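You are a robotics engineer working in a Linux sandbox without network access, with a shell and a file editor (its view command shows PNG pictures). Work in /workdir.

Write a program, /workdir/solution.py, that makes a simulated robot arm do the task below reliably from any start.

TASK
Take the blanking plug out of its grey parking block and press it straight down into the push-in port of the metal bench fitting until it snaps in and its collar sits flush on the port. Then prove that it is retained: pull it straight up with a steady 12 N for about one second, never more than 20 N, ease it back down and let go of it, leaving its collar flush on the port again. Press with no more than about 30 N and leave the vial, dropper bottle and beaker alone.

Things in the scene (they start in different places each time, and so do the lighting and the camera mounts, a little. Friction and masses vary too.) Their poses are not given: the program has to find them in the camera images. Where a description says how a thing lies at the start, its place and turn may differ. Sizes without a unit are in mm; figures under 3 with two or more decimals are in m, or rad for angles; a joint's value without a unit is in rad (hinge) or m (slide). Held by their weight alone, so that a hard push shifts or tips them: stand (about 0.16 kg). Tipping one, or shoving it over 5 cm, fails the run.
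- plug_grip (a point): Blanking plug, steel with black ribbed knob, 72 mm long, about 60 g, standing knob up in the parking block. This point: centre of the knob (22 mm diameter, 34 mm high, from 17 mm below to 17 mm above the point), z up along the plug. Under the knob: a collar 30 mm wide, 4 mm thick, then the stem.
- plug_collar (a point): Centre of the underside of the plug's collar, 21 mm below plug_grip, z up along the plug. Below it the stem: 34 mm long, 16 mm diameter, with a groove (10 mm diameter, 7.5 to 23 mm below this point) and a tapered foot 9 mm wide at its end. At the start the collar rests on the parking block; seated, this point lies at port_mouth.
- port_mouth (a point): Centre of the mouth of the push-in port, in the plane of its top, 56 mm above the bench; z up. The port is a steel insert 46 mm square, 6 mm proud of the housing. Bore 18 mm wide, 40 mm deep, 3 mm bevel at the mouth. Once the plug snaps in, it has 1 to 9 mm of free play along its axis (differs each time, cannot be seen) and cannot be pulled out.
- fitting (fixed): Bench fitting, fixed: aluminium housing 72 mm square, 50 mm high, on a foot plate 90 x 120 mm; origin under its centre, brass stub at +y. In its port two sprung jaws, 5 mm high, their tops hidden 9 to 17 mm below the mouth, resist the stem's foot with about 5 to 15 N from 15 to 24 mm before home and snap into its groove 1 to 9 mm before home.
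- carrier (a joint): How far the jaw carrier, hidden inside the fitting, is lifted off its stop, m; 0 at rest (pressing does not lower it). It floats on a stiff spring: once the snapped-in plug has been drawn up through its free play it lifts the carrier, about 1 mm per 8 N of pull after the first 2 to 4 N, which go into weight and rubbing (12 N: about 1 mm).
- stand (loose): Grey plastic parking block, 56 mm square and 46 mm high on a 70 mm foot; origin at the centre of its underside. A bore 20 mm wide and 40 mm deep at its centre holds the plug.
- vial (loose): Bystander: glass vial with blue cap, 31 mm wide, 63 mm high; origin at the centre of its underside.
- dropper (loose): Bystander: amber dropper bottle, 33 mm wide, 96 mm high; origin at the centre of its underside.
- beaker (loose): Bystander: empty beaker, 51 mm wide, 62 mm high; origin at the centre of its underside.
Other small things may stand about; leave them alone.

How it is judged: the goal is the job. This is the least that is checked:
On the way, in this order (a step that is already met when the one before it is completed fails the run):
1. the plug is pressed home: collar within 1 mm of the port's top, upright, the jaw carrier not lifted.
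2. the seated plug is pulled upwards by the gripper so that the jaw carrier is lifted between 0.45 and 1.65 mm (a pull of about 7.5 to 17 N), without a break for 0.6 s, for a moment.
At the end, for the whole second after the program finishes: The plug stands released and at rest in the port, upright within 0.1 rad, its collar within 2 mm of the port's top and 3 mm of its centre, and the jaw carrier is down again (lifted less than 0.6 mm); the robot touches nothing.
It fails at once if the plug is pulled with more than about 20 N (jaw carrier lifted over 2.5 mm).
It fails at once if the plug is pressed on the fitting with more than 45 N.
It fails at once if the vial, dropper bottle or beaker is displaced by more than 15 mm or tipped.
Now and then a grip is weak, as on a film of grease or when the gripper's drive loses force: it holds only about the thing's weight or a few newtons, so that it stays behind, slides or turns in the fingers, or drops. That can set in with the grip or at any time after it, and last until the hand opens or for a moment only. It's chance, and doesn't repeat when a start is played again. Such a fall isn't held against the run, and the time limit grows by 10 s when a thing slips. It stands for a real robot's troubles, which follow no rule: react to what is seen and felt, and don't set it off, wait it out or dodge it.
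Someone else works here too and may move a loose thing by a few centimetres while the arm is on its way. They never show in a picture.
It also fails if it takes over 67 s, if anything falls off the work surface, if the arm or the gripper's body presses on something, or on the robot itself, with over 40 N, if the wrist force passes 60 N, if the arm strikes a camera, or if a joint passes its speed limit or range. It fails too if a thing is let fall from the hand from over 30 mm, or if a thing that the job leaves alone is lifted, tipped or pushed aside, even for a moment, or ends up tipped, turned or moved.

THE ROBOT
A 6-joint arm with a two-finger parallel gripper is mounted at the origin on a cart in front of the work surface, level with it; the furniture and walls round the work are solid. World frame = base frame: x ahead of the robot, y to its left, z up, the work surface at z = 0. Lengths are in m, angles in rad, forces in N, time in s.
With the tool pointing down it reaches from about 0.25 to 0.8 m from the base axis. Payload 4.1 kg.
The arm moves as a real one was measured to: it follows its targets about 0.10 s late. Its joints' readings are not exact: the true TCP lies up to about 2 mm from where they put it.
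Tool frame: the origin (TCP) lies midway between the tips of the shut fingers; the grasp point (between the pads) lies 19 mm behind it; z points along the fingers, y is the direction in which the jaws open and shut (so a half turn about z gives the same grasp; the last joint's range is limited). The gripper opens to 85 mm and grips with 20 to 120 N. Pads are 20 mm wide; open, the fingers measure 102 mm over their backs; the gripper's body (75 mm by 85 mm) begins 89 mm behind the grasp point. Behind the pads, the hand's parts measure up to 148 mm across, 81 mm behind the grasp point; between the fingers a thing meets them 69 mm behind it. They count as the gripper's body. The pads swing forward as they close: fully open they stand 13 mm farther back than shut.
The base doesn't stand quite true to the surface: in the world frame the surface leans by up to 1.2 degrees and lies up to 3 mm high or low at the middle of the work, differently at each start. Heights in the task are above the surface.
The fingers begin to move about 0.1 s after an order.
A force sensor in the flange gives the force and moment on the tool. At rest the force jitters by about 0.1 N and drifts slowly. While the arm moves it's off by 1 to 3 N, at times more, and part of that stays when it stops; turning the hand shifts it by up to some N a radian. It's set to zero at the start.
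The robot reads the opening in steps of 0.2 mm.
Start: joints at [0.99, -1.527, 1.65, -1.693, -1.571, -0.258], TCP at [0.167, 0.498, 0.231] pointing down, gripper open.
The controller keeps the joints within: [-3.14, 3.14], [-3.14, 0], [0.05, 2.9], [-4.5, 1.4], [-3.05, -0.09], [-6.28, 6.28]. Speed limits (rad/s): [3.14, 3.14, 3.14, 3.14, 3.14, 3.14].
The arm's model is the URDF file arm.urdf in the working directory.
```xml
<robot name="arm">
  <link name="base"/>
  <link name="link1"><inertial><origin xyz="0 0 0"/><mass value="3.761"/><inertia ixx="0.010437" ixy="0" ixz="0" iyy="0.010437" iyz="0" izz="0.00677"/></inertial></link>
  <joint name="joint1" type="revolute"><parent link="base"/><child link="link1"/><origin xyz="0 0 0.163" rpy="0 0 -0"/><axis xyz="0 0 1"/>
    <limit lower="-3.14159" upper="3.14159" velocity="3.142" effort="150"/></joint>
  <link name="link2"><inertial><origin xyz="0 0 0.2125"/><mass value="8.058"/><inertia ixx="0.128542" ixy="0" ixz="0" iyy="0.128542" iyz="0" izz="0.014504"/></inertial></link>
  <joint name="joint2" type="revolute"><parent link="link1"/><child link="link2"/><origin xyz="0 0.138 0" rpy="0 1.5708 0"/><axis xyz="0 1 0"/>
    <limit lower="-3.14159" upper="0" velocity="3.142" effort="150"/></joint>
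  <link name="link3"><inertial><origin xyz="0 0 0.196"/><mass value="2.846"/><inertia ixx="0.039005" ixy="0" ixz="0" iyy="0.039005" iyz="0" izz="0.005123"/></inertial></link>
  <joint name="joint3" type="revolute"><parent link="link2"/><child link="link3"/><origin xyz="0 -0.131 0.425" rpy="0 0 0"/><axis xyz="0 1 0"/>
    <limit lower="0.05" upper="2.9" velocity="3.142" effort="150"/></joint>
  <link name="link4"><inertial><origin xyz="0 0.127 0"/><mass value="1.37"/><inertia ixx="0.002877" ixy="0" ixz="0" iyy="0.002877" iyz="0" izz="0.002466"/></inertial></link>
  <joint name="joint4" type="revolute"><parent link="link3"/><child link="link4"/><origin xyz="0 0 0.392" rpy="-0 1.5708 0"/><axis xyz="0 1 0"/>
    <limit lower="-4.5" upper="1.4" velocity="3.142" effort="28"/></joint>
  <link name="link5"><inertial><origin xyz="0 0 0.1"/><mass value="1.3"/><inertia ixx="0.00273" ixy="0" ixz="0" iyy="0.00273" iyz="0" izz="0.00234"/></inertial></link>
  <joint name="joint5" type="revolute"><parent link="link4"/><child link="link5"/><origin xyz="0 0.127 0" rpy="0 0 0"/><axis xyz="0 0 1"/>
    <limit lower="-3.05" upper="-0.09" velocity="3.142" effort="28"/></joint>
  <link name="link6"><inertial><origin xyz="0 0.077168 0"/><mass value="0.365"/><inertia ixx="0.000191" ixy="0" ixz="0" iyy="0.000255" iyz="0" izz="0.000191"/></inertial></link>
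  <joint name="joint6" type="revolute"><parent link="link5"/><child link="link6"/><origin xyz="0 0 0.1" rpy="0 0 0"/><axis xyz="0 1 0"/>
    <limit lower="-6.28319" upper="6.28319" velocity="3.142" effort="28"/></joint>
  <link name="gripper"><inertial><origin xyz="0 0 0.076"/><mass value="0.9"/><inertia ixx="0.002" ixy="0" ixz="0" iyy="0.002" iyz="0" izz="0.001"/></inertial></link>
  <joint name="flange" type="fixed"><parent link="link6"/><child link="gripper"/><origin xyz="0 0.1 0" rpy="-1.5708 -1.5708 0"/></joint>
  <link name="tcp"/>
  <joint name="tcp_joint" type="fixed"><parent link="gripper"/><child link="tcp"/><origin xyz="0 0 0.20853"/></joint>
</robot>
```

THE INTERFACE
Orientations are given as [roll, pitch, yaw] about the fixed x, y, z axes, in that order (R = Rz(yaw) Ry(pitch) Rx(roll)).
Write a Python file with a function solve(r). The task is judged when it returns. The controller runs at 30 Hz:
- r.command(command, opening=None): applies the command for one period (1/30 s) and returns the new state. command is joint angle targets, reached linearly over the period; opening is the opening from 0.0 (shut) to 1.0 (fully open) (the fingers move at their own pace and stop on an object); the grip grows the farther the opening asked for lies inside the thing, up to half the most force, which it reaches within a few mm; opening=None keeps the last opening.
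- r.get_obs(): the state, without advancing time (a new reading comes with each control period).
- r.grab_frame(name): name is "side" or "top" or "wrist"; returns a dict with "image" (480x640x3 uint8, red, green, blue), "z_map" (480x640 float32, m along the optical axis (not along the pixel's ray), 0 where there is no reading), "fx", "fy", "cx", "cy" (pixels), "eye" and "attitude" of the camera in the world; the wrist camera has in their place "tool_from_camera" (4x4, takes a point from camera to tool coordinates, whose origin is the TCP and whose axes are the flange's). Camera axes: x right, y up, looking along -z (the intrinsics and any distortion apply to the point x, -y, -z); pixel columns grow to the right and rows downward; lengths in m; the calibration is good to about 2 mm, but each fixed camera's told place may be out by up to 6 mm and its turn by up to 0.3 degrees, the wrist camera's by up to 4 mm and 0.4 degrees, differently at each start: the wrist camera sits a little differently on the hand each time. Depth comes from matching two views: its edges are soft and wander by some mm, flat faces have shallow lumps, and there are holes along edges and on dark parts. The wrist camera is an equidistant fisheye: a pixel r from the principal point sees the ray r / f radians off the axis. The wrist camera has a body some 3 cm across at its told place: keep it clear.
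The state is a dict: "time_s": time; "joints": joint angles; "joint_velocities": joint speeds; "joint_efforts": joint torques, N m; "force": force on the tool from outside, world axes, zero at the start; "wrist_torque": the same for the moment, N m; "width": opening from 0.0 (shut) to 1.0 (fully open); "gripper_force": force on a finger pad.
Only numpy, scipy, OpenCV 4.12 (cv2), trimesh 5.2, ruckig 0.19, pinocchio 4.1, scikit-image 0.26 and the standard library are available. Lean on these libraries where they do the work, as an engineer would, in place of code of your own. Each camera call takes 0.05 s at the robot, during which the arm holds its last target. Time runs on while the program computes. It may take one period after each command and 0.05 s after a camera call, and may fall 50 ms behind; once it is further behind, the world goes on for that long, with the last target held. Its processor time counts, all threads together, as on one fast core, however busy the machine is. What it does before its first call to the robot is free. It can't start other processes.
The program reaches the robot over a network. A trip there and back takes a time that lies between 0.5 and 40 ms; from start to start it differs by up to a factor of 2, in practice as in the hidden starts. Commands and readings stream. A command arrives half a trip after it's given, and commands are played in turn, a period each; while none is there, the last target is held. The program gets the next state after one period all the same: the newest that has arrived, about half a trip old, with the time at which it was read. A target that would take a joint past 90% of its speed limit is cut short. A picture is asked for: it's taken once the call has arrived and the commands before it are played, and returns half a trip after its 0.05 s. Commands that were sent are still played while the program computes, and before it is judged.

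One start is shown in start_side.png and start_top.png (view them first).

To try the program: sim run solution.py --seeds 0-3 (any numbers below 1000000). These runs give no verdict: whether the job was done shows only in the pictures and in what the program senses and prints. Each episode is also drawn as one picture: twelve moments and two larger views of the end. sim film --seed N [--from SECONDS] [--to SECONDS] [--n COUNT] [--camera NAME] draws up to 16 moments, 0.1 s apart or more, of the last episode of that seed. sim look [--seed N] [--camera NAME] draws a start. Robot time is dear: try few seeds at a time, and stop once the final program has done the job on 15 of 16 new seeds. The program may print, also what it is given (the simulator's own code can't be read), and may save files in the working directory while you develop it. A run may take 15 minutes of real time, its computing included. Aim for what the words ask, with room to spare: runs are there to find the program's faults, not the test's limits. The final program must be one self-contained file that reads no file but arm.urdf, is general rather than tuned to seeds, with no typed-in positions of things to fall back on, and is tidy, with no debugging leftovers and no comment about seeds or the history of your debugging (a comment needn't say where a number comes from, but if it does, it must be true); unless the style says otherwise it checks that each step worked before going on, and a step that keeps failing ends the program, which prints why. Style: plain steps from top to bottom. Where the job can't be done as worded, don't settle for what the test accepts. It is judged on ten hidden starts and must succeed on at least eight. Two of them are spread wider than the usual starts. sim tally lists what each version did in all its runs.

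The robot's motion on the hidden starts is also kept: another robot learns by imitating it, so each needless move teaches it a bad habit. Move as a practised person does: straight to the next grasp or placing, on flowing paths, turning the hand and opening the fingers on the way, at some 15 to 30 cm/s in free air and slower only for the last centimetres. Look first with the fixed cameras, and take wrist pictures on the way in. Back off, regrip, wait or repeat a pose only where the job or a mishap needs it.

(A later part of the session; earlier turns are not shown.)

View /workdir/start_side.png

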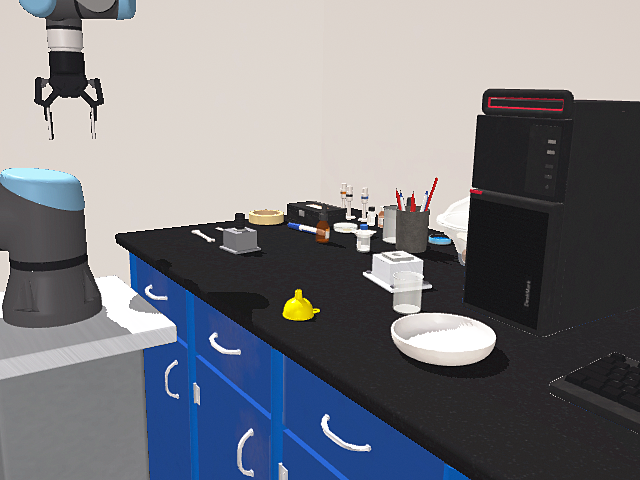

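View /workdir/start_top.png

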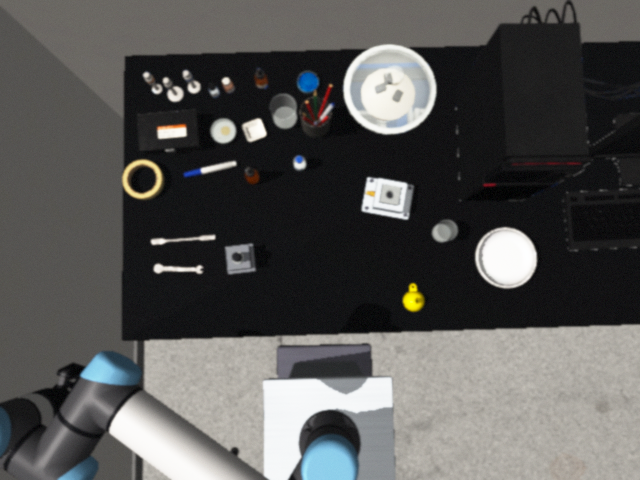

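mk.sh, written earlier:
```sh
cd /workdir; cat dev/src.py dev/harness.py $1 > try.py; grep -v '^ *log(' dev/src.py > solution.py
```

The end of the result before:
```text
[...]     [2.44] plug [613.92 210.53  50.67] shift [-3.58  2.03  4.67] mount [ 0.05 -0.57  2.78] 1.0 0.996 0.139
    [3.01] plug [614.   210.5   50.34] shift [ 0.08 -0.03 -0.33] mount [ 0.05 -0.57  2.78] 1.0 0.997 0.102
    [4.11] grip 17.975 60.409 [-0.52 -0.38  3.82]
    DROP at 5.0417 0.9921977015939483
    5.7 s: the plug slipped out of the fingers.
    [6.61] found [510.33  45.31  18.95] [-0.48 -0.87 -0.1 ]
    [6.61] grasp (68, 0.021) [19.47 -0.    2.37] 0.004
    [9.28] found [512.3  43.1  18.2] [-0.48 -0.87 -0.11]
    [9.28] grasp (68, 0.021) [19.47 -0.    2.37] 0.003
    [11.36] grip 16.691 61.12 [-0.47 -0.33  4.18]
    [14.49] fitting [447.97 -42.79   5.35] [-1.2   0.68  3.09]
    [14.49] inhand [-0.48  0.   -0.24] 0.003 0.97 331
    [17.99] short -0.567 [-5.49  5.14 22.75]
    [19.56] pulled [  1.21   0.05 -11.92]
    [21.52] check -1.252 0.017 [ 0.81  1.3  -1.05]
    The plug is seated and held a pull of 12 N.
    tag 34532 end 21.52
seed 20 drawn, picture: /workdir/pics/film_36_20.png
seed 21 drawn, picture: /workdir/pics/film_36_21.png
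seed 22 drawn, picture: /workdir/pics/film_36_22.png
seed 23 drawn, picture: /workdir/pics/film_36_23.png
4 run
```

```bash
cd /workdir; sed -i 's/SLANTED_GRIPS = \[(60, KNOB_CENTRE), (50, KNOB_CENTRE), (68, KNOB_CENTRE)\].*/# Grips on a lying plug: the angle between fingers and plug in degrees, and the height on its axis.\nSLANTED_GRIPS = list(product((66, 56, 46), (KNOB_CENTRE,)))/' dev/src.py; sh dev/mk.sh; wc solution.py; awk 'length>120{print FILENAME": "FNR}' solution.py; sed -n 1,60p solution.py; sed -n '/^# -* the robot/,$p' solution.py | head -330
```

```bash
cd /workdir; sleep 1; sed -n '/^def see_plug_in_hand/,$p' solution.py
```

```text
 1122  6016 49026 solution.py
solution.py: 611
solution.py: 798
solution.py: 893
solution.py: 1094
"""Take the blanking plug from its parking block, snap it into the port and pull-test it.

Poses are 4x4 matrices in the bench frame: the base frame, leaned so that z is normal to
the bench. The plug's frame sits at the centre of its collar's underside, z towards the knob.
"""
import os
from collections import deque
from dataclasses import dataclass
from functools import lru_cache
from itertools import product

import cv2
import numpy as np
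import pinocchio as pin
from ruckig import ControlInterface, InputParameter, OutputParameter, Result, Ruckig
from scipy import ndimage
from scipy.optimize import least_squares
from scipy.signal import fftconvolve
from scipy.spatial import cKDTree
from scipy.spatial.transform import Rotation

cv2.setNumThreads(1)

# The things, m.
KNOB_RADIUS, KNOB_CENTRE, KNOB_TOP, COLLAR_TOP, STEM_LENGTH = 0.011, 0.021, 0.038, 0.004, 0.034
PLUG_PROFILE = np.array([  # (radius, height) from the foot to the knob
    (0, -34), (4.5, -34), (8, -26), (8, -23), (5, -23), (5, -7.5), (8, -7.5), (8, 0),
    (15, 0), (15, 4), (11.3, 4), (11.3, 38), (0, 38)]) / 1000
STAND_HEIGHT, PORT_HEIGHT = 0.046, 0.056
STAND_BOXES = ((0.070, 0.070, 0, 0.006), (0.056, 0.056, 0.006, STAND_HEIGHT))  # x, y, bottom, top
FITTING_BOXES = ((0.090, 0.120, 0, 0.008), (0.072, 0.072, 0.008, 0.050))
STANDING = 0.5  # rad; a plug that leans more has fallen over
FREE_PLAY = 0.009
CARRIER_GIVE = 0.001 / 8  # m per N
CARRY_CLEARANCE = 0.111  # the foot travels this high, above the tallest bystander
WORK_AREA = np.array([(0.25, -0.45), (0.82, 0.50)])

# Forces, N.
PRESS, PULL, SETTLE = 25.0, 12.0, 8.0

# The hand, m.
STROKE = 0.085
OPEN, SHUT = 0.047, 0.008
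FINGER_FACE_X, FINGER_TIP_Z = 0.0082, -0.003  # the bright side of a finger when OPEN
PAD_THICKNESS, FINGER_THICKNESS = 0.0014, 0.0060
HAND_BOXES = (  # x, y, from z, to z in tool axes; the fingers OPEN
    (0.020, 0.064, -0.045, -0.003), (0.040, 0.130, -0.110, -0.045), (0.075, 0.085, -0.210, -0.110),
    (0.190, 0.060, -0.210, -0.170), (0.160, 0.160, -0.370, -0.240))
# Grips on a lying plug: the angle between fingers and plug in degrees, and the height on its axis.
SLANTED_GRIPS = list(product((66, 56, 46), (KNOB_CENTRE,)))
STEEP_GRIPS = list(product((85, 105), (KNOB_CENTRE, 0.002, -0.016)))

# The arm.
PERIOD = 1 / 30
LAG_PERIODS = 3
JOINT_STIFFNESS = np.array([6000.0, 6000, 6000, 1200, 1200, 1200])  # N m per rad
JOINT_RANGE = np.array([(-3.14, 3.14), (-3.14, 0), (0.05, 2.9), (-4.5, 1.4), (-3.05, -0.09), (-6.28, 6.28)])
TRAVEL_SPEED = 0.28

UP = np.array([0.0, 0.0, 1.0])
# ---------------------------------------------------------------- the robot

class Glide:
    """Jerk-limited motion of some of the target's coordinates, which arrive together."""

    def __init__(self, axes, acceleration, jerk):
        self.axes = axes
        self.generator = Ruckig(len(axes), PERIOD)
        self.motion, self.next = InputParameter(len(axes)), OutputParameter(len(axes))
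        self.motion.max_acceleration, self.motion.max_jerk = acceleration, jerk

    def take_over(self, target, velocity):
        self.motion.current_position = target[self.axes]
        self.motion.current_velocity = velocity[self.axes]
        self.motion.current_acceleration = np.zeros(len(self.axes))

    def aim(self, goal, speeds, arrival):
        self.motion.control_interface = ControlInterface.Position
        self.motion.target_position = goal[self.axes]
        self.motion.max_velocity = speeds[self.axes]
        self.motion.target_velocity = arrival[self.axes]

    def brake(self):
        self.motion.control_interface = ControlInterface.Velocity
        self.motion.target_velocity = np.zeros(len(self.axes))

    def advance(self, target):
        """Write the next period's coordinates into target. True while still on the way."""
        result = self.generator.update(self.motion, self.next)
        self.next.pass_to_input(self.motion)
        target[self.axes] = self.next.new_position
        return result == Result.Working


class Arm:
    """Streams tool poses to the controller. A target is x, y, z, yaw and two components of tilt."""

    def __init__(self, robot):
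        self.model = pin.buildModelFromUrdf(os.path.join(os.path.dirname(os.path.abspath(__file__)), "arm.urdf"))
        self.data = self.model.createData()
        self.tcp = self.model.getFrameId("tcp")
        self.robot = robot
        self.state = robot.get_obs()
        self.joints = np.array(self.state["joints"])
        self.opening = STROKE
        self.holding = False
        self.force_zero = np.zeros(3)
        self.recent_forces = deque([np.zeros(3)], 6)
        self.mount, self.mount_quality, self.depth_scale = np.zeros(3), 0.0, 1.0
        self.target, self.goal = np.zeros(6), np.zeros(6)
        self.glides = [Glide([0, 1, 3, 4, 5], [0.7, 0.7, 3.0, 2.0, 2.0], [3.0, 3.0, 15.0, 10.0, 10.0]),
                       Glide([2], [0.9], [6.0])]
        self.set_bench(np.eye(4))

    def set_bench(self, bench):
        self.bench, self.from_base = bench, np.linalg.inv(bench)
        self.target = self.coordinates(self.forward(self.joints))
        self.sent = deque([self.target[:3].copy()] * (LAG_PERIODS + 1), LAG_PERIODS + 1)
        for glide in self.glides:
            glide.take_over(self.target, np.zeros(6))

    def forward(self, joints):
        pin.framesForwardKinematics(self.model, self.data, joints)
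        return self.from_base @ self.data.oMf[self.tcp].homogeneous

    def jacobian(self, joints):
        J = pin.computeFrameJacobian(self.model, self.data, joints, self.tcp, pin.LOCAL_WORLD_ALIGNED)
        return np.vstack([self.from_base[:3, :3] @ J[:3], self.from_base[:3, :3] @ J[3:]])

    def inverse(self, target, joints):
        """Joint angles near the given ones for a target; None if it is out of reach."""
        rotation = turn([*target[4:], 0]) @ turn(target[3] * UP) @ POINT_DOWN
        for _ in range(12):
            T = self.forward(joints)
            error = np.r_[target[:3] - T[:3, 3], pin.log3(rotation @ T[:3, :3].T)]
            if np.abs(error).max() < 1e-6:
                in_range = (joints > JOINT_RANGE[:, 0] + 0.05) & (joints < JOINT_RANGE[:, 1] - 0.05)
                return joints if in_range.all() else None
            joints = joints + np.linalg.solve(self.jacobian(joints), error)
        return None

    def coordinates(self, T):
        """The target for a tool pose, with the yaw nearest the present one."""
        tilt = swing(-UP, T[:3, 2])
        x_axis = turn(-tilt) @ T[:3, 0]
        yaw = self.target[3] + np.angle((x_axis[0] + 1j * x_axis[1]) * np.exp(-1j * self.target[3]))
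        return np.r_[T[:3, 3], yaw, tilt[:2]]

    def can_reach(self, T):
        """Whether the way to a pose stays in range and away from singular postures."""
        joints = self.joints
        for target in np.linspace(self.target, self.coordinates(T), 13)[1:]:
            joints = self.inverse(target, joints)
            if joints is None or abs(np.sin(joints[4])) < 0.4 or not 0.45 < joints[2] < 2.6:
                return False
        return True

    @property
    def tool(self):
        return self.forward(np.array(self.state["joints"]))

    @property
    def force(self):
        return self.recent_forces[-1] - self.force_zero

    @property
    def width(self):
        return self.state["width"] * STROKE

    def zero_force(self):
        self.force_zero = np.median(self.recent_forces, 0)

    def send(self):
        """Command the present target for one period."""
        joints = self.inverse(self.target, self.joints)
        if joints is None or np.abs(joints - self.joints).max() > 2.7 * PERIOD:
            raise GiveUp("the arm cannot follow its path")
        self.joints = joints
        self.state = self.robot.command(joints, self.opening / STROKE)
        self.sent.append(self.target[:3].copy())
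        self.recent_forces.append(self.from_base[:3, :3] @ self.state["force"])
        if self.holding and self.width < KNOB_RADIUS:
            self.holding = False
            raise Mishap("the plug slipped out of the fingers")

    def wait(self, seconds):
        for _ in range(round(seconds / PERIOD)):
            self.send()

    def aim(self, T, vertical_speed=0.2, arrival_speed=0.0):
        """Head for a pose from the present motion. The height moves at its own pace."""
        self.goal = self.coordinates(T)
        way = np.abs(self.goal - self.target)[:2] + 0.02
        speeds = np.r_[TRAVEL_SPEED * way / np.linalg.norm(way), vertical_speed, 1.2, 0.8, 0.8]
        for glide in self.glides:
            glide.aim(self.goal, speeds, np.r_[arrival_speed * UP, 0, 0, 0])

    def sideways_to_go(self):
        """What is left of the move apart from the height, turns counted at 5 cm from the axis."""
        return np.linalg.norm((self.goal - self.target) * [1, 1, 0, 0.05, 0.05, 0.05])

    def run(self, until=lambda: False):
        """Move on until a condition holds or the goal is reached."""
        while not until():
            on_the_way = [glide.advance(self.target) for glide in self.glides]
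            self.send()
            if not any(on_the_way):
                return

    def move(self, T, vertical_speed=0.2):
        self.aim(T, vertical_speed)
        self.run()

    def stop(self):
        for glide in self.glides:
            glide.brake()
        self.run()

    def recoil(self):
        """Take back the commanded travel that the arm has not made."""
        self.target[:3] = self.tool[:3, 3]
        for glide in self.glides:
            glide.take_over(self.target, np.zeros(6))
        self.send()

    def slide(self, T, speed, until):
        """Move in a straight line, from rest to rest, unless a condition stops it."""
        start, goal = self.target.copy(), self.coordinates(T)
        length = np.linalg.norm((goal - start) * [1, 1, 1, 0.05, 0.05, 0.05])
        for u in np.linspace(0, 1, int(1.5 * length / speed / PERIOD) + 6)[1:]:
            if until():
                break
            self.target = start + (goal - start) * u * u * (3 - 2 * u)
            for glide in self.glides:
                glide.take_over(self.target, np.zeros(6))
            self.send()

    def comply(self, push, give=0.0, haste=1.0):
        """One period of force control: push down (or pull, if negative) and yield sideways.

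        The arm is a spring behind a delay, so the travel that is commanded but not yet felt is
        taken off the travel still needed. give is the compliance of what is pushed, in m per N;
        haste speeds the hand up where no hard stop is near.
        """
        J = self.jacobian(self.joints)[:3]
        compliance = (J * J) @ (1 / JOINT_STIFFNESS) + give * UP
        excess = self.force - push * UP
        excess[:2] -= np.clip(excess[:2], -1.0, 1.0)
        step = np.array([0.25, 0.25, 0.5]) * (haste * compliance * excess - (self.sent[-1] - self.sent[0]))
        self.target[:3] += step
        for glide in self.glides:
            glide.take_over(self.target, np.r_[step / PERIOD, 0, 0, 0])
        self.send()

    def look(self):
        """A wrist picture. Open fingers in it correct the camera's told place on the hand."""
        before = self.state
        frame = self.robot.grab_frame("wrist")
        self.state = after = self.robot.get_obs()
        exposure = after["time_s"] - 0.05
        joints = np.array([np.interp(exposure, (before["time_s"], after["time_s"]), pair)
                           for pair in zip(before["joints"], after["joints"])])
        if abs(self.width - OPEN) < 0.001 and self.mount_quality < 0.95:
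            error, quality = mount_error(View(frame, frame["tool_from_camera"]))
            if quality > max(self.mount_quality, 0.5):
                self.mount, self.mount_quality = error, quality
        tool = self.forward(joints)
        return View(frame, tool @ pose(self.mount) @ frame["tool_from_camera"], self.depth_scale), tool


# ---------------------------------------------------------------- finding things

@dataclass
class Scene:
    stand: np.ndarray
    fitting: np.ndarray
    clutter: np.ndarray  # points on everything else that stands on the bench

    @property
    def port(self):
        return pose(self.fitting[:3, 3] + PORT_HEIGHT * UP)

    def in_port(self, plug):
        foot = apply(plug, -STEM_LENGTH * UP) - self.port[:3, 3]
        return np.hypot(*foot[:2]) < 0.012 and foot[2] < 0 and lean(plug) < STANDING


def survey(arm):
    """Find the lean of the bench, the parking block and the fitting with the top camera."""
    for _ in range(3):
        frame = arm.robot.grab_frame("top")
        camera = pose(frame["eye"], Rotation.from_euler("xyz", frame["attitude"]).as_matrix())
        points, gray = View(frame, camera).cloud(1)
        middle = np.r_[WORK_AREA.mean(0), 0]
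        x, y, z = points.T
        over_bench = (x > WORK_AREA[0, 0]) & (x < WORK_AREA[1, 0]) & (y > WORK_AREA[0, 1]) & (y < WORK_AREA[1, 1])
        points, gray = points[over_bench] - middle, gray[over_bench]

        some = points[::7]
        terms, plane = np.c_[some[:, :2], np.ones(len(some))], np.zeros(3)
        for tolerance in (0.04, 0.015, 0.008, 0.005, 0.005):
            on_bench = np.abs(terms @ plane - some[:, 2]) < tolerance
            plane = np.linalg.lstsq(terms[on_bench], some[on_bench, 2], rcond=None)[0]
        level = turn([plane[1], -plane[0], 0])
        points = (points - plane[2] * UP) @ level + middle

        relief = Relief(points, gray, *WORK_AREA)
        stand, fitting = relief.stand(), relief.fitting()
        if stand is not None and fitting is not None:
            arm.set_bench(pose(middle, level) @ pose(-middle))
            points = points[points[:, 2] > 0.015][::4]
            return Scene(stand, fitting, points[~within(points, stand[:3, 3], 0.05) & ~within(points, fitting[:3, 3], 0.06)])
    raise GiveUp("the top camera does not show the parked plug and the fitting")


def scene_cloud(view, tool):
    """The points of a wrist view that lie beyond the hand."""
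    return view.cloud(2, beyond=0.002 - view.to_camera(tool[:3, 3])[2])


def see_parked_plug(arm, scene, view, tool):
    """Pose of the plug, if it rests in the parking block near where that was last seen."""
    points, gray = scene_cloud(view, tool)
    stand = Relief(points, gray, scene.stand[:2, 3] - 0.13, scene.stand[:2, 3] + 0.13).stand()
    if stand is not None:
        stand = fit_block(view, STAND_BOXES, stand)
    if stand is None:
        return None
    scene.stand = stand
    top = stand[:3, 3] + STAND_HEIGHT * UP

    # The block's known size gives its distance better than the depth map does.
    points = points[within(points, top, 0.026)]
    rim, knob = points[~within(points, top, 0.018), 2], points[within(points, top, 0.007), 2]
    if min(len(rim), len(knob)) < 5 or abs(np.percentile(knob, 60) - np.median(rim) - KNOB_TOP) > 0.004:
        return None
    arm.depth_scale *= (view.camera[2, 3] - top[2]) / (view.camera[2, 3] - np.median(rim))

    outline = silhouette(view, [top + cylinder(KNOB_RADIUS, COLLAR_TOP, KNOB_TOP)])[:, ::-1]
    x, _ = fit_edges(view, outline, top, (0.002, 0.002, 1e-6, 1e-6), 2)
    return pose(top + x[:3])


def see_standing_plug(points, mouth):
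    """Pose of the plug if it stands, at any depth, in the bore with this mouth."""
    points = points[within(points, mouth, 0.028) & (points[:, 2] > mouth[2] + 0.007) & (points[:, 2] < mouth[2] + 0.08)]
    if len(points) < 60:
        return None
    top = np.percentile(points[:, 2], 90)
    guess = pose([*np.median(points[points[:, 2] > top - 0.005, :2], 0), top - KNOB_TOP])
    plug, on_plug = fit_plug(thinned(points), guess)
    return plug if on_plug.mean() > 0.6 and lean(plug) < STANDING else None


def see_fallen_plug(scene, points, gray):
    """Pose of the plug if it lies on its side: a heap of its shape, dark at the knob and bright at the stem."""
    height = points[:, 2] - scene.fitting[2, 3]
    loose = (height > 0.006) & (height < 0.11)
    points, gray = points[loose], gray[loose]
    fitting_boxes = FITTING_BOXES + ((0.046, 0.046, 0, PORT_HEIGHT),)
    loose = (distance_to_boxes(scene.fitting, fitting_boxes, points) > 0.003) \
        & (distance_to_boxes(scene.stand, STAND_BOXES, points) > 0.003)
    points, gray = points[loose], gray[loose]
    if len(points) < 100:
        return None

    # Knobs are sought among the dark points, then the plug is tried in every direction from each.
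    tree = cKDTree(points)
    dark = points[(gray < 70) & (points[:, 2] > 0.016)]
    cells, counts = np.unique(np.round(dark / 0.012).astype(int), axis=0, return_counts=True)
    angles = np.linspace(0, 2 * np.pi, 16, endpoint=False)
    ridge = np.array([(0.021, 0.0), (0.033, 0.0), (0.010, 0.0), (0.002, 0.003), (-0.004, -0.004), (-0.026, -0.006)])
    guesses = []
    for knob in 0.012 * cells[counts >= 6]:
        if within(knob[None], WORK_AREA.mean(0), 0.5)[0]:
            knob = dark[np.linalg.norm(dark - knob, axis=1) < 0.012].mean(0)
            axes = np.c_[np.cos(angles), np.sin(angles), 0 * angles]
            gap, nearest = tree.query(knob + (ridge[:, :1] - KNOB_CENTRE) * axes[:, None] + ridge[:, 1:] * UP)
            wrong = (gray[nearest] < 70) != (ridge[:, 0] > COLLAR_TOP)
            cost = (np.minimum(gap, 0.01) + 0.006 * wrong).sum(1)
            guesses.append((cost.min(), knob, axes[cost.argmin()]))

    best, best_score = None, 0.6
    for _, knob, axis in sorted(guesses, key=lambda guess: guess[0])[:8]:
        plug = pose(knob - KNOB_CENTRE * axis - 0.008 * UP, turn(swing(UP, axis)))
        for margin in (0.012, 0.007):
            near = thinned(np.flatnonzero(plug_distance(apply(np.linalg.inv(plug), points)) < margin))
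            if len(near) < 50:
                break
            plug, on_plug = fit_plug(points[near], plug)
```

```text
def see_plug_in_hand(view, tool, held):
    """The plug's pose in the hand: as it was gripped, unless it has clearly slid or turned."""
    points = apply(np.linalg.inv(tool), view.cloud(2)[0])
    points = points[(np.abs(points[:, 1]) < 0.006) & (points[:, 2] > -0.042)]
    points = thinned(points[np.linalg.norm(points, axis=1) < 0.07])
    if len(points) < 30:
        return held
    slides = [held @ pose(-slide * UP) for slide in np.arange(-0.004, 0.028, 0.002)]
    guess = min(slides, key=lambda T: np.minimum(np.abs(plug_distance(apply(np.linalg.inv(T), points))), 0.003).sum())
    seen, on_plug = fit_plug(points, guess, np.eye(6)[[0, 2, 4]])
    change = np.linalg.inv(held) @ seen
    moved = np.linalg.norm(change[:3, 3]) > 0.003 or lean(change) > 0.1
    return seen if moved and on_plug.mean() > 0.6 else held


def see_stray_plug(arm, scene):
    """Look for the plug in the port, in the parking block and on the bench. Also returns the points seen."""
    view, tool = arm.look()
    points, gray = scene_cloud(view, tool)
    fitting = fit_block(view, FITTING_BOXES, scene.fitting)
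    if fitting is not None and np.linalg.norm(fitting[:2, 3] - tool[:2, 3]) < 0.15:
        scene.fitting = fitting
    plug = see_standing_plug(points, scene.port[:3, 3])
    if plug is None:
        plug = see_parked_plug(arm, scene, view, tool)
    if plug is None:
        plug = see_standing_plug(points, scene.stand[:3, 3] + STAND_HEIGHT * UP)
    if plug is None:
        plug = see_fallen_plug(scene, points, gray)
    return plug, points


def knob_shift(plug, other):
    return np.linalg.norm(apply(plug, KNOB_CENTRE * UP) - apply(other, KNOB_CENTRE * UP))


def search(arm, scene):
    """Find the plug after a mishap, from where the hand is or else from higher up, and let it come to rest."""
    port, stand = scene.port[:2, 3], scene.stand[:2, 3]
    lookouts = [0.9 * (port + stand) / 2, 0.9 * stand, 0.9 * port, (0.33, (port[1] + stand[1]) / 2)]
    while True:
        plug, points = see_stray_plug(arm, scene)
        for _ in range(12):
            if plug is None or lean(plug) < STANDING:
                break
            arm.wait(0.2)
            earlier, (plug, points) = plug, see_stray_plug(arm, scene)
            if plug is not None and knob_shift(plug, earlier) < 0.003:
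                break
        if plug is not None:
            return plug, points
        if not lookouts:
            raise GiveUp("the plug cannot be found")
        x, y = lookouts.pop(0)
        arm.move(pose([x, y, 0.26], turn(np.arctan2(y, x) * UP) @ POINT_DOWN))


# ---------------------------------------------------------------- choosing the hand's pose

def grip_on_plug(pitch=0.0, depth=0.012, height=KNOB_CENTRE):
    """The plug's pose in tool axes, when the point at that height on its axis is depth behind the fingertips."""
    rotation = turn([0, pitch, 0]) @ POINT_DOWN
    return pose(-depth * UP - height * rotation[:, 2], rotation)


def best_grasp(arm, plug_poses, obstacles, margin=0.015):
    """Of some (cost, pose of the plug, grip), the cheapest (tool pose, grip) that has room and is within reach."""
    if not plug_poses:
        return None
    obstacles = obstacles[within(obstacles, plug_poses[0][1][:3, 3], 0.42)]
    present, rated = arm.tool[:3, :3], []
    for cost, plug, held in plug_poses:
        T = plug @ np.linalg.inv(held)
        room = np.partition(np.r_[distance_to_boxes(T, HAND_BOXES, obstacles), 1, 1, 1], 2)[2]
        turning = np.linalg.norm(pin.log3(T[:3, :3] @ present.T))
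        if room > 0.002:
            rated.append((cost + 0.3 * turning + 3 * max(1 - room / margin, 0), T, held))
    return next(((T, held) for _, T, held in sorted(rated, key=lambda option: option[0]) if arm.can_reach(T)), None)


def round_the_axis(arm, scene, plug, held):
    """The tool pose that has a standing plug in a given grip; the turn about the plug's axis is free."""
    bearing = np.arctan2(plug[1, 3], plug[0, 3])
    unturned = pose(plug[:3, 3], turn(swing(UP, plug[:3, 2])))
    options = [(0.5 * abs(angle), unturned @ pose(0 * UP, turn((bearing + angle) * UP)), held)
               for angle in np.radians(np.arange(-150, 181, 30))]
    slanted = held[2, 2] > -0.9
    grasp = best_grasp(arm, options, scene.clutter, 0.05 if slanted else 0.015)
    if grasp is None:
        raise GiveUp("the hand has no room there, or it is out of reach")
    return grasp[0]


def surroundings(scene, plug, points):
    """The bench's height near a lying plug, and points on everything that stands round it."""
    near = points[within(points, plug[:3, 3], 0.15)]
    floor = np.median(near[np.abs(near[:, 2]) < 0.012, 2])
    near = near[(near[:, 2] > floor + 0.005) & (plug_distance(apply(np.linalg.inv(plug), near)) > 0.008)]
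    grid = np.mgrid[-0.5:0.5:13j, -0.5:0.5:13j, 1:2].reshape(3, -1).T
    tops = [apply(block, grid * (x, y, top)) for block, boxes in ((scene.stand, STAND_BOXES), (scene.fitting, FITTING_BOXES))
            for x, y, _, top in boxes]
    return floor, np.vstack([thinned(near, 3000), scene.clutter, *tops])


def grasp_lying(arm, plug, floor, obstacles, preferred=None):
    """A grasp on a lying plug as (tool pose, grip, style), where style is a pitch and a height on its axis.

    A slanted grip on the knob can stand the plug in the port; a steep one can only move it to a freer place.
    """
    axis = plug[:3, 2]
    across = np.cross(axis, UP) / np.linalg.norm(np.cross(axis, UP))
    plug = pose(plug[:3, 3], np.c_[np.cross(across, axis), across, axis])
    tips = box(0.020, 0.040, -0.01, 0)
    for style in ([preferred] if preferred else []) + SLANTED_GRIPS + STEEP_GRIPS:
        grips = [grip_on_plug(np.radians(style[0]), depth, style[1]) for depth in np.linspace(0.010, 0.001, 7)]
        options = [(100 * apply(held, style[1] * UP)[2], plug, held) for held in grips
                   if apply(plug @ np.linalg.inv(held), tips)[:, 2].min() > floor + 0.002]
        grasp = best_grasp(arm, options, obstacles)
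        if grasp is not None:
            return *grasp, style
    raise GiveUp("the fingers have no room round the fallen plug")


def clear_spot(plug, obstacles):
    """A nearby place on the bench with room for the hand all round."""
    spots = np.mgrid[0.38:0.66:0.02, -0.22:0.3:0.02].reshape(2, -1).T
    room = cKDTree(obstacles[:, :2]).query(spots)[0]
    return spots[np.argmax(np.minimum(room, 0.11) - 0.1 * np.linalg.norm(spots - plug[:2, 3], axis=1))]


# ---------------------------------------------------------------- the steps

def come_down(arm, grasp, straight=False):
    """The last centimetres to a grasp, with the fingers open."""
    def touched():
        return np.linalg.norm(arm.force) > 9

    arm.zero_force()
    if straight:
        arm.slide(grasp, 0.07, touched)
    else:
        arm.aim(grasp, 0.07)
        arm.run(lambda: touched() or abs(arm.target[2] - grasp[2, 3]) < 0.001)
    if touched():
        arm.recoil()
        raise Mishap("the fingers met something on the way down")


def reach_for_parked_plug(arm, scene):
    """Swoop towards the parking block, correcting the aim with wrist pictures on the way in. Returns the grip."""
    held = grip_on_plug()
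    grasp = round_the_axis(arm, scene, pose(scene.stand[:3, 3] + STAND_HEIGHT * UP), held)
    arm.opening = OPEN
    first_look, last_look = 0.085, 0.045  # above the grasp; the fingertips are still clear of the knob
    duration = np.linalg.norm(grasp[:2, 3] - arm.target[:2]) / TRAVEL_SPEED + 0.3
    arm.aim(raised(grasp, last_look), max((arm.target[2] - grasp[2, 3] - first_look) / duration, 0.03))
    arm.run(lambda: arm.sideways_to_go() < 0.006)

    for look in range(ATTEMPTS):
        plug = see_parked_plug(arm, scene, *arm.look())
        if plug is None:
            raise Mishap("the plug is not seen in the parking block")
        shift = plug[:3, 3] - (grasp @ held)[:3, 3]
        grasp = pose(shift) @ grasp
        if look > 0 and np.hypot(*shift[:2]) < 0.004:
            come_down(arm, grasp)
            return held
        arm.aim(raised(grasp, last_look - 0.008), 0.08)
        arm.run(lambda: arm.sideways_to_go() < 0.001 and arm.target[2] < grasp[2, 3] + last_look)
    raise Mishap("the parking block keeps moving")


def travel_to(arm, T):
    """Cross above the bystanders, then come down to a pose."""
    arm.aim(raised(T, max(CARRY_CLEARANCE + 0.02 - T[2, 3], 0)))
    arm.run(lambda: arm.sideways_to_go() < 0.01)
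    arm.move(T, 0.15)


def reach_for_stray_plug(arm, scene):
    """Find the plug wherever a mishap left it and bring the open fingers round its knob. Returns the grip."""
    plug, points = search(arm, scene)
    style = None
    for _ in range(2 * ATTEMPTS):
        if lean(plug) < STANDING:
            if lean(plug) < 0.09 or plug[2, 3] < scene.port[2, 3] + FREE_PLAY:
                plug = pose(apply(plug, KNOB_CENTRE * UP) - KNOB_CENTRE * UP)
            held, style = grip_on_plug(), None
            grasp = round_the_axis(arm, scene, plug, held)
        else:
            floor, obstacles = surroundings(scene, plug, points)
            grasp, held, style = grasp_lying(arm, plug, floor, obstacles, style)

        standoff = np.linalg.inv(grasp) @ arm.tool
        if np.hypot(*standoff[:2, 3]) < 0.008 and standoff[2, 3] > -0.09 and np.linalg.norm(pin.log3(standoff[:3, :3])) < 0.25:
            come_down(arm, grasp, straight=True)
            if style not in STEEP_GRIPS:
                return held
            move_aside(arm, held, clear_spot(plug, obstacles), floor)
            style = None
        else:
            travel_to(arm, grasp @ pose(-0.06 * UP))
        arm.wait(LAG_PERIODS * PERIOD)
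        plug, points = search(arm, scene)
    raise GiveUp("the hand cannot line up with the plug")


def move_aside(arm, held, spot, floor):
    """Pick up the lying plug and lay it down on a clear spot."""
    close_fingers(arm)
    tool, plug = arm.tool, arm.tool @ held
    lowest = np.min(plug[2, 3] + PLUG_PROFILE @ (-np.sin(lean(plug)), plug[2, 2]))
    lowest = min(lowest, tool[2, 3] - 0.005)
    laid = pose([*(spot - plug[:2, 3]), floor + 0.002 - lowest]) @ tool
    above = CARRY_CLEARANCE + 0.02
    arm.aim(raised(tool, above - tool[2, 3]))
    arm.run(lambda: arm.target[2] > CARRY_CLEARANCE - 0.02)
    travel_to(arm, raised(laid, 0.02))
    come_down(arm, laid, straight=True)
    let_go(arm)


def close_fingers(arm):
    arm.opening = SHUT
    arm.stop()
    widths = deque([np.inf] * 3, 3)
    for _ in range(30):
        arm.send()
        widths.append(arm.width)
        if arm.width < OPEN - 0.005 and max(widths) - min(widths) < 0.0005:
            return
    raise Mishap("the fingers do not close")


def grip(arm):
    """Close on the knob, and make sure of a firm hold."""
    for _ in range(3):
        close_fingers(arm)
        if not 0.014 < arm.width < 0.025:
            raise Mishap("the fingers did not close on the knob")
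        if arm.state["gripper_force"] > 20:
            arm.holding = True
            return
        open_fingers(arm)
    raise Mishap("the grip stays weak")


def open_fingers(arm):
    arm.holding, arm.opening = False, OPEN
    for _ in range(30):
        if arm.width > OPEN - 0.008:
            return
        arm.send()
    raise GiveUp("the fingers do not open")


def carry_to_port(arm, scene, held):
    """Lift the plug, arc over to the port and bring its foot to just above the mouth."""
    entry = round_the_axis(arm, scene, scene.port, held)
    rise = CARRY_CLEARANCE - PORT_HEIGHT + STEM_LENGTH
    lifted = arm.tool
    lifted[2, 3] = entry[2, 3] + rise
    arm.aim(lifted)
    arm.run(lambda: arm.target[2] > lifted[2, 3] - 0.05)
    arm.aim(raised(entry, rise))
    arm.run(lambda: arm.sideways_to_go() < 0.04)
    arm.aim(raised(entry, rise - 0.02), 0.05)
    arm.run(lambda: arm.sideways_to_go() < 0.006)

    for _ in range(3):
        view, tool = arm.look()
        fitting = fit_block(view, FITTING_BOXES, scene.fitting)
        if fitting is not None:
            break
        arm.move(raised(entry, rise + 0.02))
    else:
        raise GiveUp("the wrist camera does not show the fitting")
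    heading = (entry @ held)[:3, :3]
    scene.fitting = fitting
    held = see_plug_in_hand(view, tool, held)
    entry = pose(scene.port[:3, 3], heading) @ np.linalg.inv(held)
    arm.aim(raised(entry, STEM_LENGTH + 0.004), 0.12, arrival_speed=-0.012)
    arm.run(lambda: arm.target[2] < arm.goal[2] + 0.0005)
    return held


def straighten_in_port(arm, scene, held):
    """Stand a plug that was gripped leaning in the port upright."""
    plug = arm.tool @ held
    if lean(plug) > 0.03:
        upright = turn(swing(plug[:3, 2], UP)) @ plug[:3, :3]
        arm.move(pose([*scene.port[:2, 3], plug[2, 3]], upright) @ np.linalg.inv(held))


def press_home(arm, scene, held):
    """Press until the plug stops. Returns how far short of home that is."""
    def to_go():
        return (arm.tool @ held)[2, 3] - scene.port[2, 3]

    heights, zeroed = deque(maxlen=7), to_go() < STEM_LENGTH
    for _ in range(round(12 / PERIOD)):
        if not zeroed and to_go() < STEM_LENGTH + 0.001:
            arm.zero_force()
            zeroed = True
        in_the_jaws = 0.006 < to_go() < STEM_LENGTH - 0.004 and arm.force[2] < 0.75 * PRESS
        arm.comply(PRESS, haste=1.5 if in_the_jaws else 1.0)
        heights.append(to_go())
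        if arm.force[2] > 0.85 * PRESS and len(heights) == heights.maxlen and heights[0] - heights[-1] < 0.0003:
            return to_go()
        if to_go() < -0.008:
            raise Mishap("the fingers slide down over the plug")
    raise Mishap("the plug does not come to rest under the press")


def pull(arm, seconds):
    """Pull with PULL. True once it has been steady that long; False if the hand comes away."""
    start, steady = arm.tool[2, 3], 0.0
    for _ in range(round(8 / PERIOD)):
        arm.comply(-PULL, give=CARRIER_GIVE if arm.force[2] < 3 else 0.0)
        steady = steady + PERIOD if abs(arm.force[2] + PULL) < 1.5 else 0.0
        if steady >= seconds:
            return True
        if arm.tool[2, 3] > start + FREE_PLAY + 0.005:
            break
    return False


def insert(arm, scene, held):
    """Take the gripped plug from wherever it is to home in the port. Returns its pose there."""
    for _ in range(3):
        if scene.in_port(arm.tool @ held):
            straighten_in_port(arm, scene, held)
        else:
            held = carry_to_port(arm, scene, held)
        short = press_home(arm, scene, held)
        if short < 0.004:
            return raised(arm.tool @ held, -short)
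        if short < STEM_LENGTH - 0.008 or pull(arm, 0.1):
            raise Mishap(f"the plug stopped {1000 * short:.0f} mm short of home")
    raise GiveUp("the plug does not enter the port")


def prove_retention(arm, scene, seated, held):
    """Pull for a second. Fingers that slide on the knob take a fresh grip and press it home first."""
    for _ in range(3):
        home = arm.tool[2, 3]
        if pull(arm, 1.0):
            return home
        print(f"{arm.state['time_s']:.1f} s: the fingers slid during the pull.")
        release(arm)
        come_down(arm, seated @ np.linalg.inv(held), straight=True)
        grip(arm)
        seated = insert(arm, scene, held)
    raise GiveUp("the plug does not hold the pull")


def ease_down(arm, home):
    """Lower the plug until its collar bears on the port. home is the tool's height when it last did."""
    for _ in range(round(8 / PERIOD)):
        well_above = arm.target[2] > home + 0.001 and arm.force[2] < 3
        arm.comply(SETTLE, haste=2.5 if well_above else 1.0)
        if arm.force[2] > 0.85 * SETTLE and abs(arm.sent[-1][2] - arm.sent[0][2]) < 0.0002:
            return
    raise Mishap("the collar does not come down on the port")


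def release(arm):
    """Take the load off the plug, if it is held, and open the fingers."""
    held, arm.holding = arm.holding, False
    for _ in range(10):
        if not held or abs(arm.force[2]) < 10:
            break
        arm.comply(0.0)
    arm.opening = OPEN
    arm.stop()
    open_fingers(arm)


def let_go(arm):
    """Open the fingers and lift them clear of the knob."""
    release(arm)
    height = PORT_HEIGHT + KNOB_TOP + 0.04
    if arm.target[2] < height:
        clear = arm.tool @ pose(-0.06 * UP)
        arm.move(raised(clear, height - clear[2, 3]))


def check_seated(arm, scene):
    """The plug must be seen upright, with its knob as high above the port's top as a flush collar puts it."""
    arm.wait(LAG_PERIODS * PERIOD)
    points, _ = scene_cloud(*arm.look())
    mouth = scene.port[:3, 3]
    plug = see_standing_plug(points, mouth)
    if plug is None:
        raise Mishap("the plug is not seen in the port")
    rim = points[within(points, mouth, 0.023) & ~within(points, mouth, 0.018) & (np.abs(points[:, 2] - mouth[2]) < 0.006)]
    gap = plug[2, 3] - (np.median(rim[:, 2]) if len(rim) > 10 else mouth[2])
    if gap > 0.002:
        raise Mishap(f"the collar stands {1000 * gap:.0f} mm above the port")


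def solve(r):
    arm = Arm(r)
    try:
        scene = survey(arm)
        reach = reach_for_parked_plug
        for _ in range(ATTEMPTS):
            try:
                held = reach(arm, scene)
                grip(arm)
                seated = insert(arm, scene, held)
                home = prove_retention(arm, scene, seated, held)
                ease_down(arm, home)
                let_go(arm)
                check_seated(arm, scene)
                print(f"The plug is seated and held a pull of {PULL:.0f} N.")
                return
            except Mishap as mishap:
                print(f"{arm.state['time_s']:.1f} s: {mishap}.")
                let_go(arm)
                reach = reach_for_stray_plug
        raise GiveUp(f"{ATTEMPTS} attempts failed")
    except GiveUp as reason:
        print(f"Stopped: {reason}.")
```

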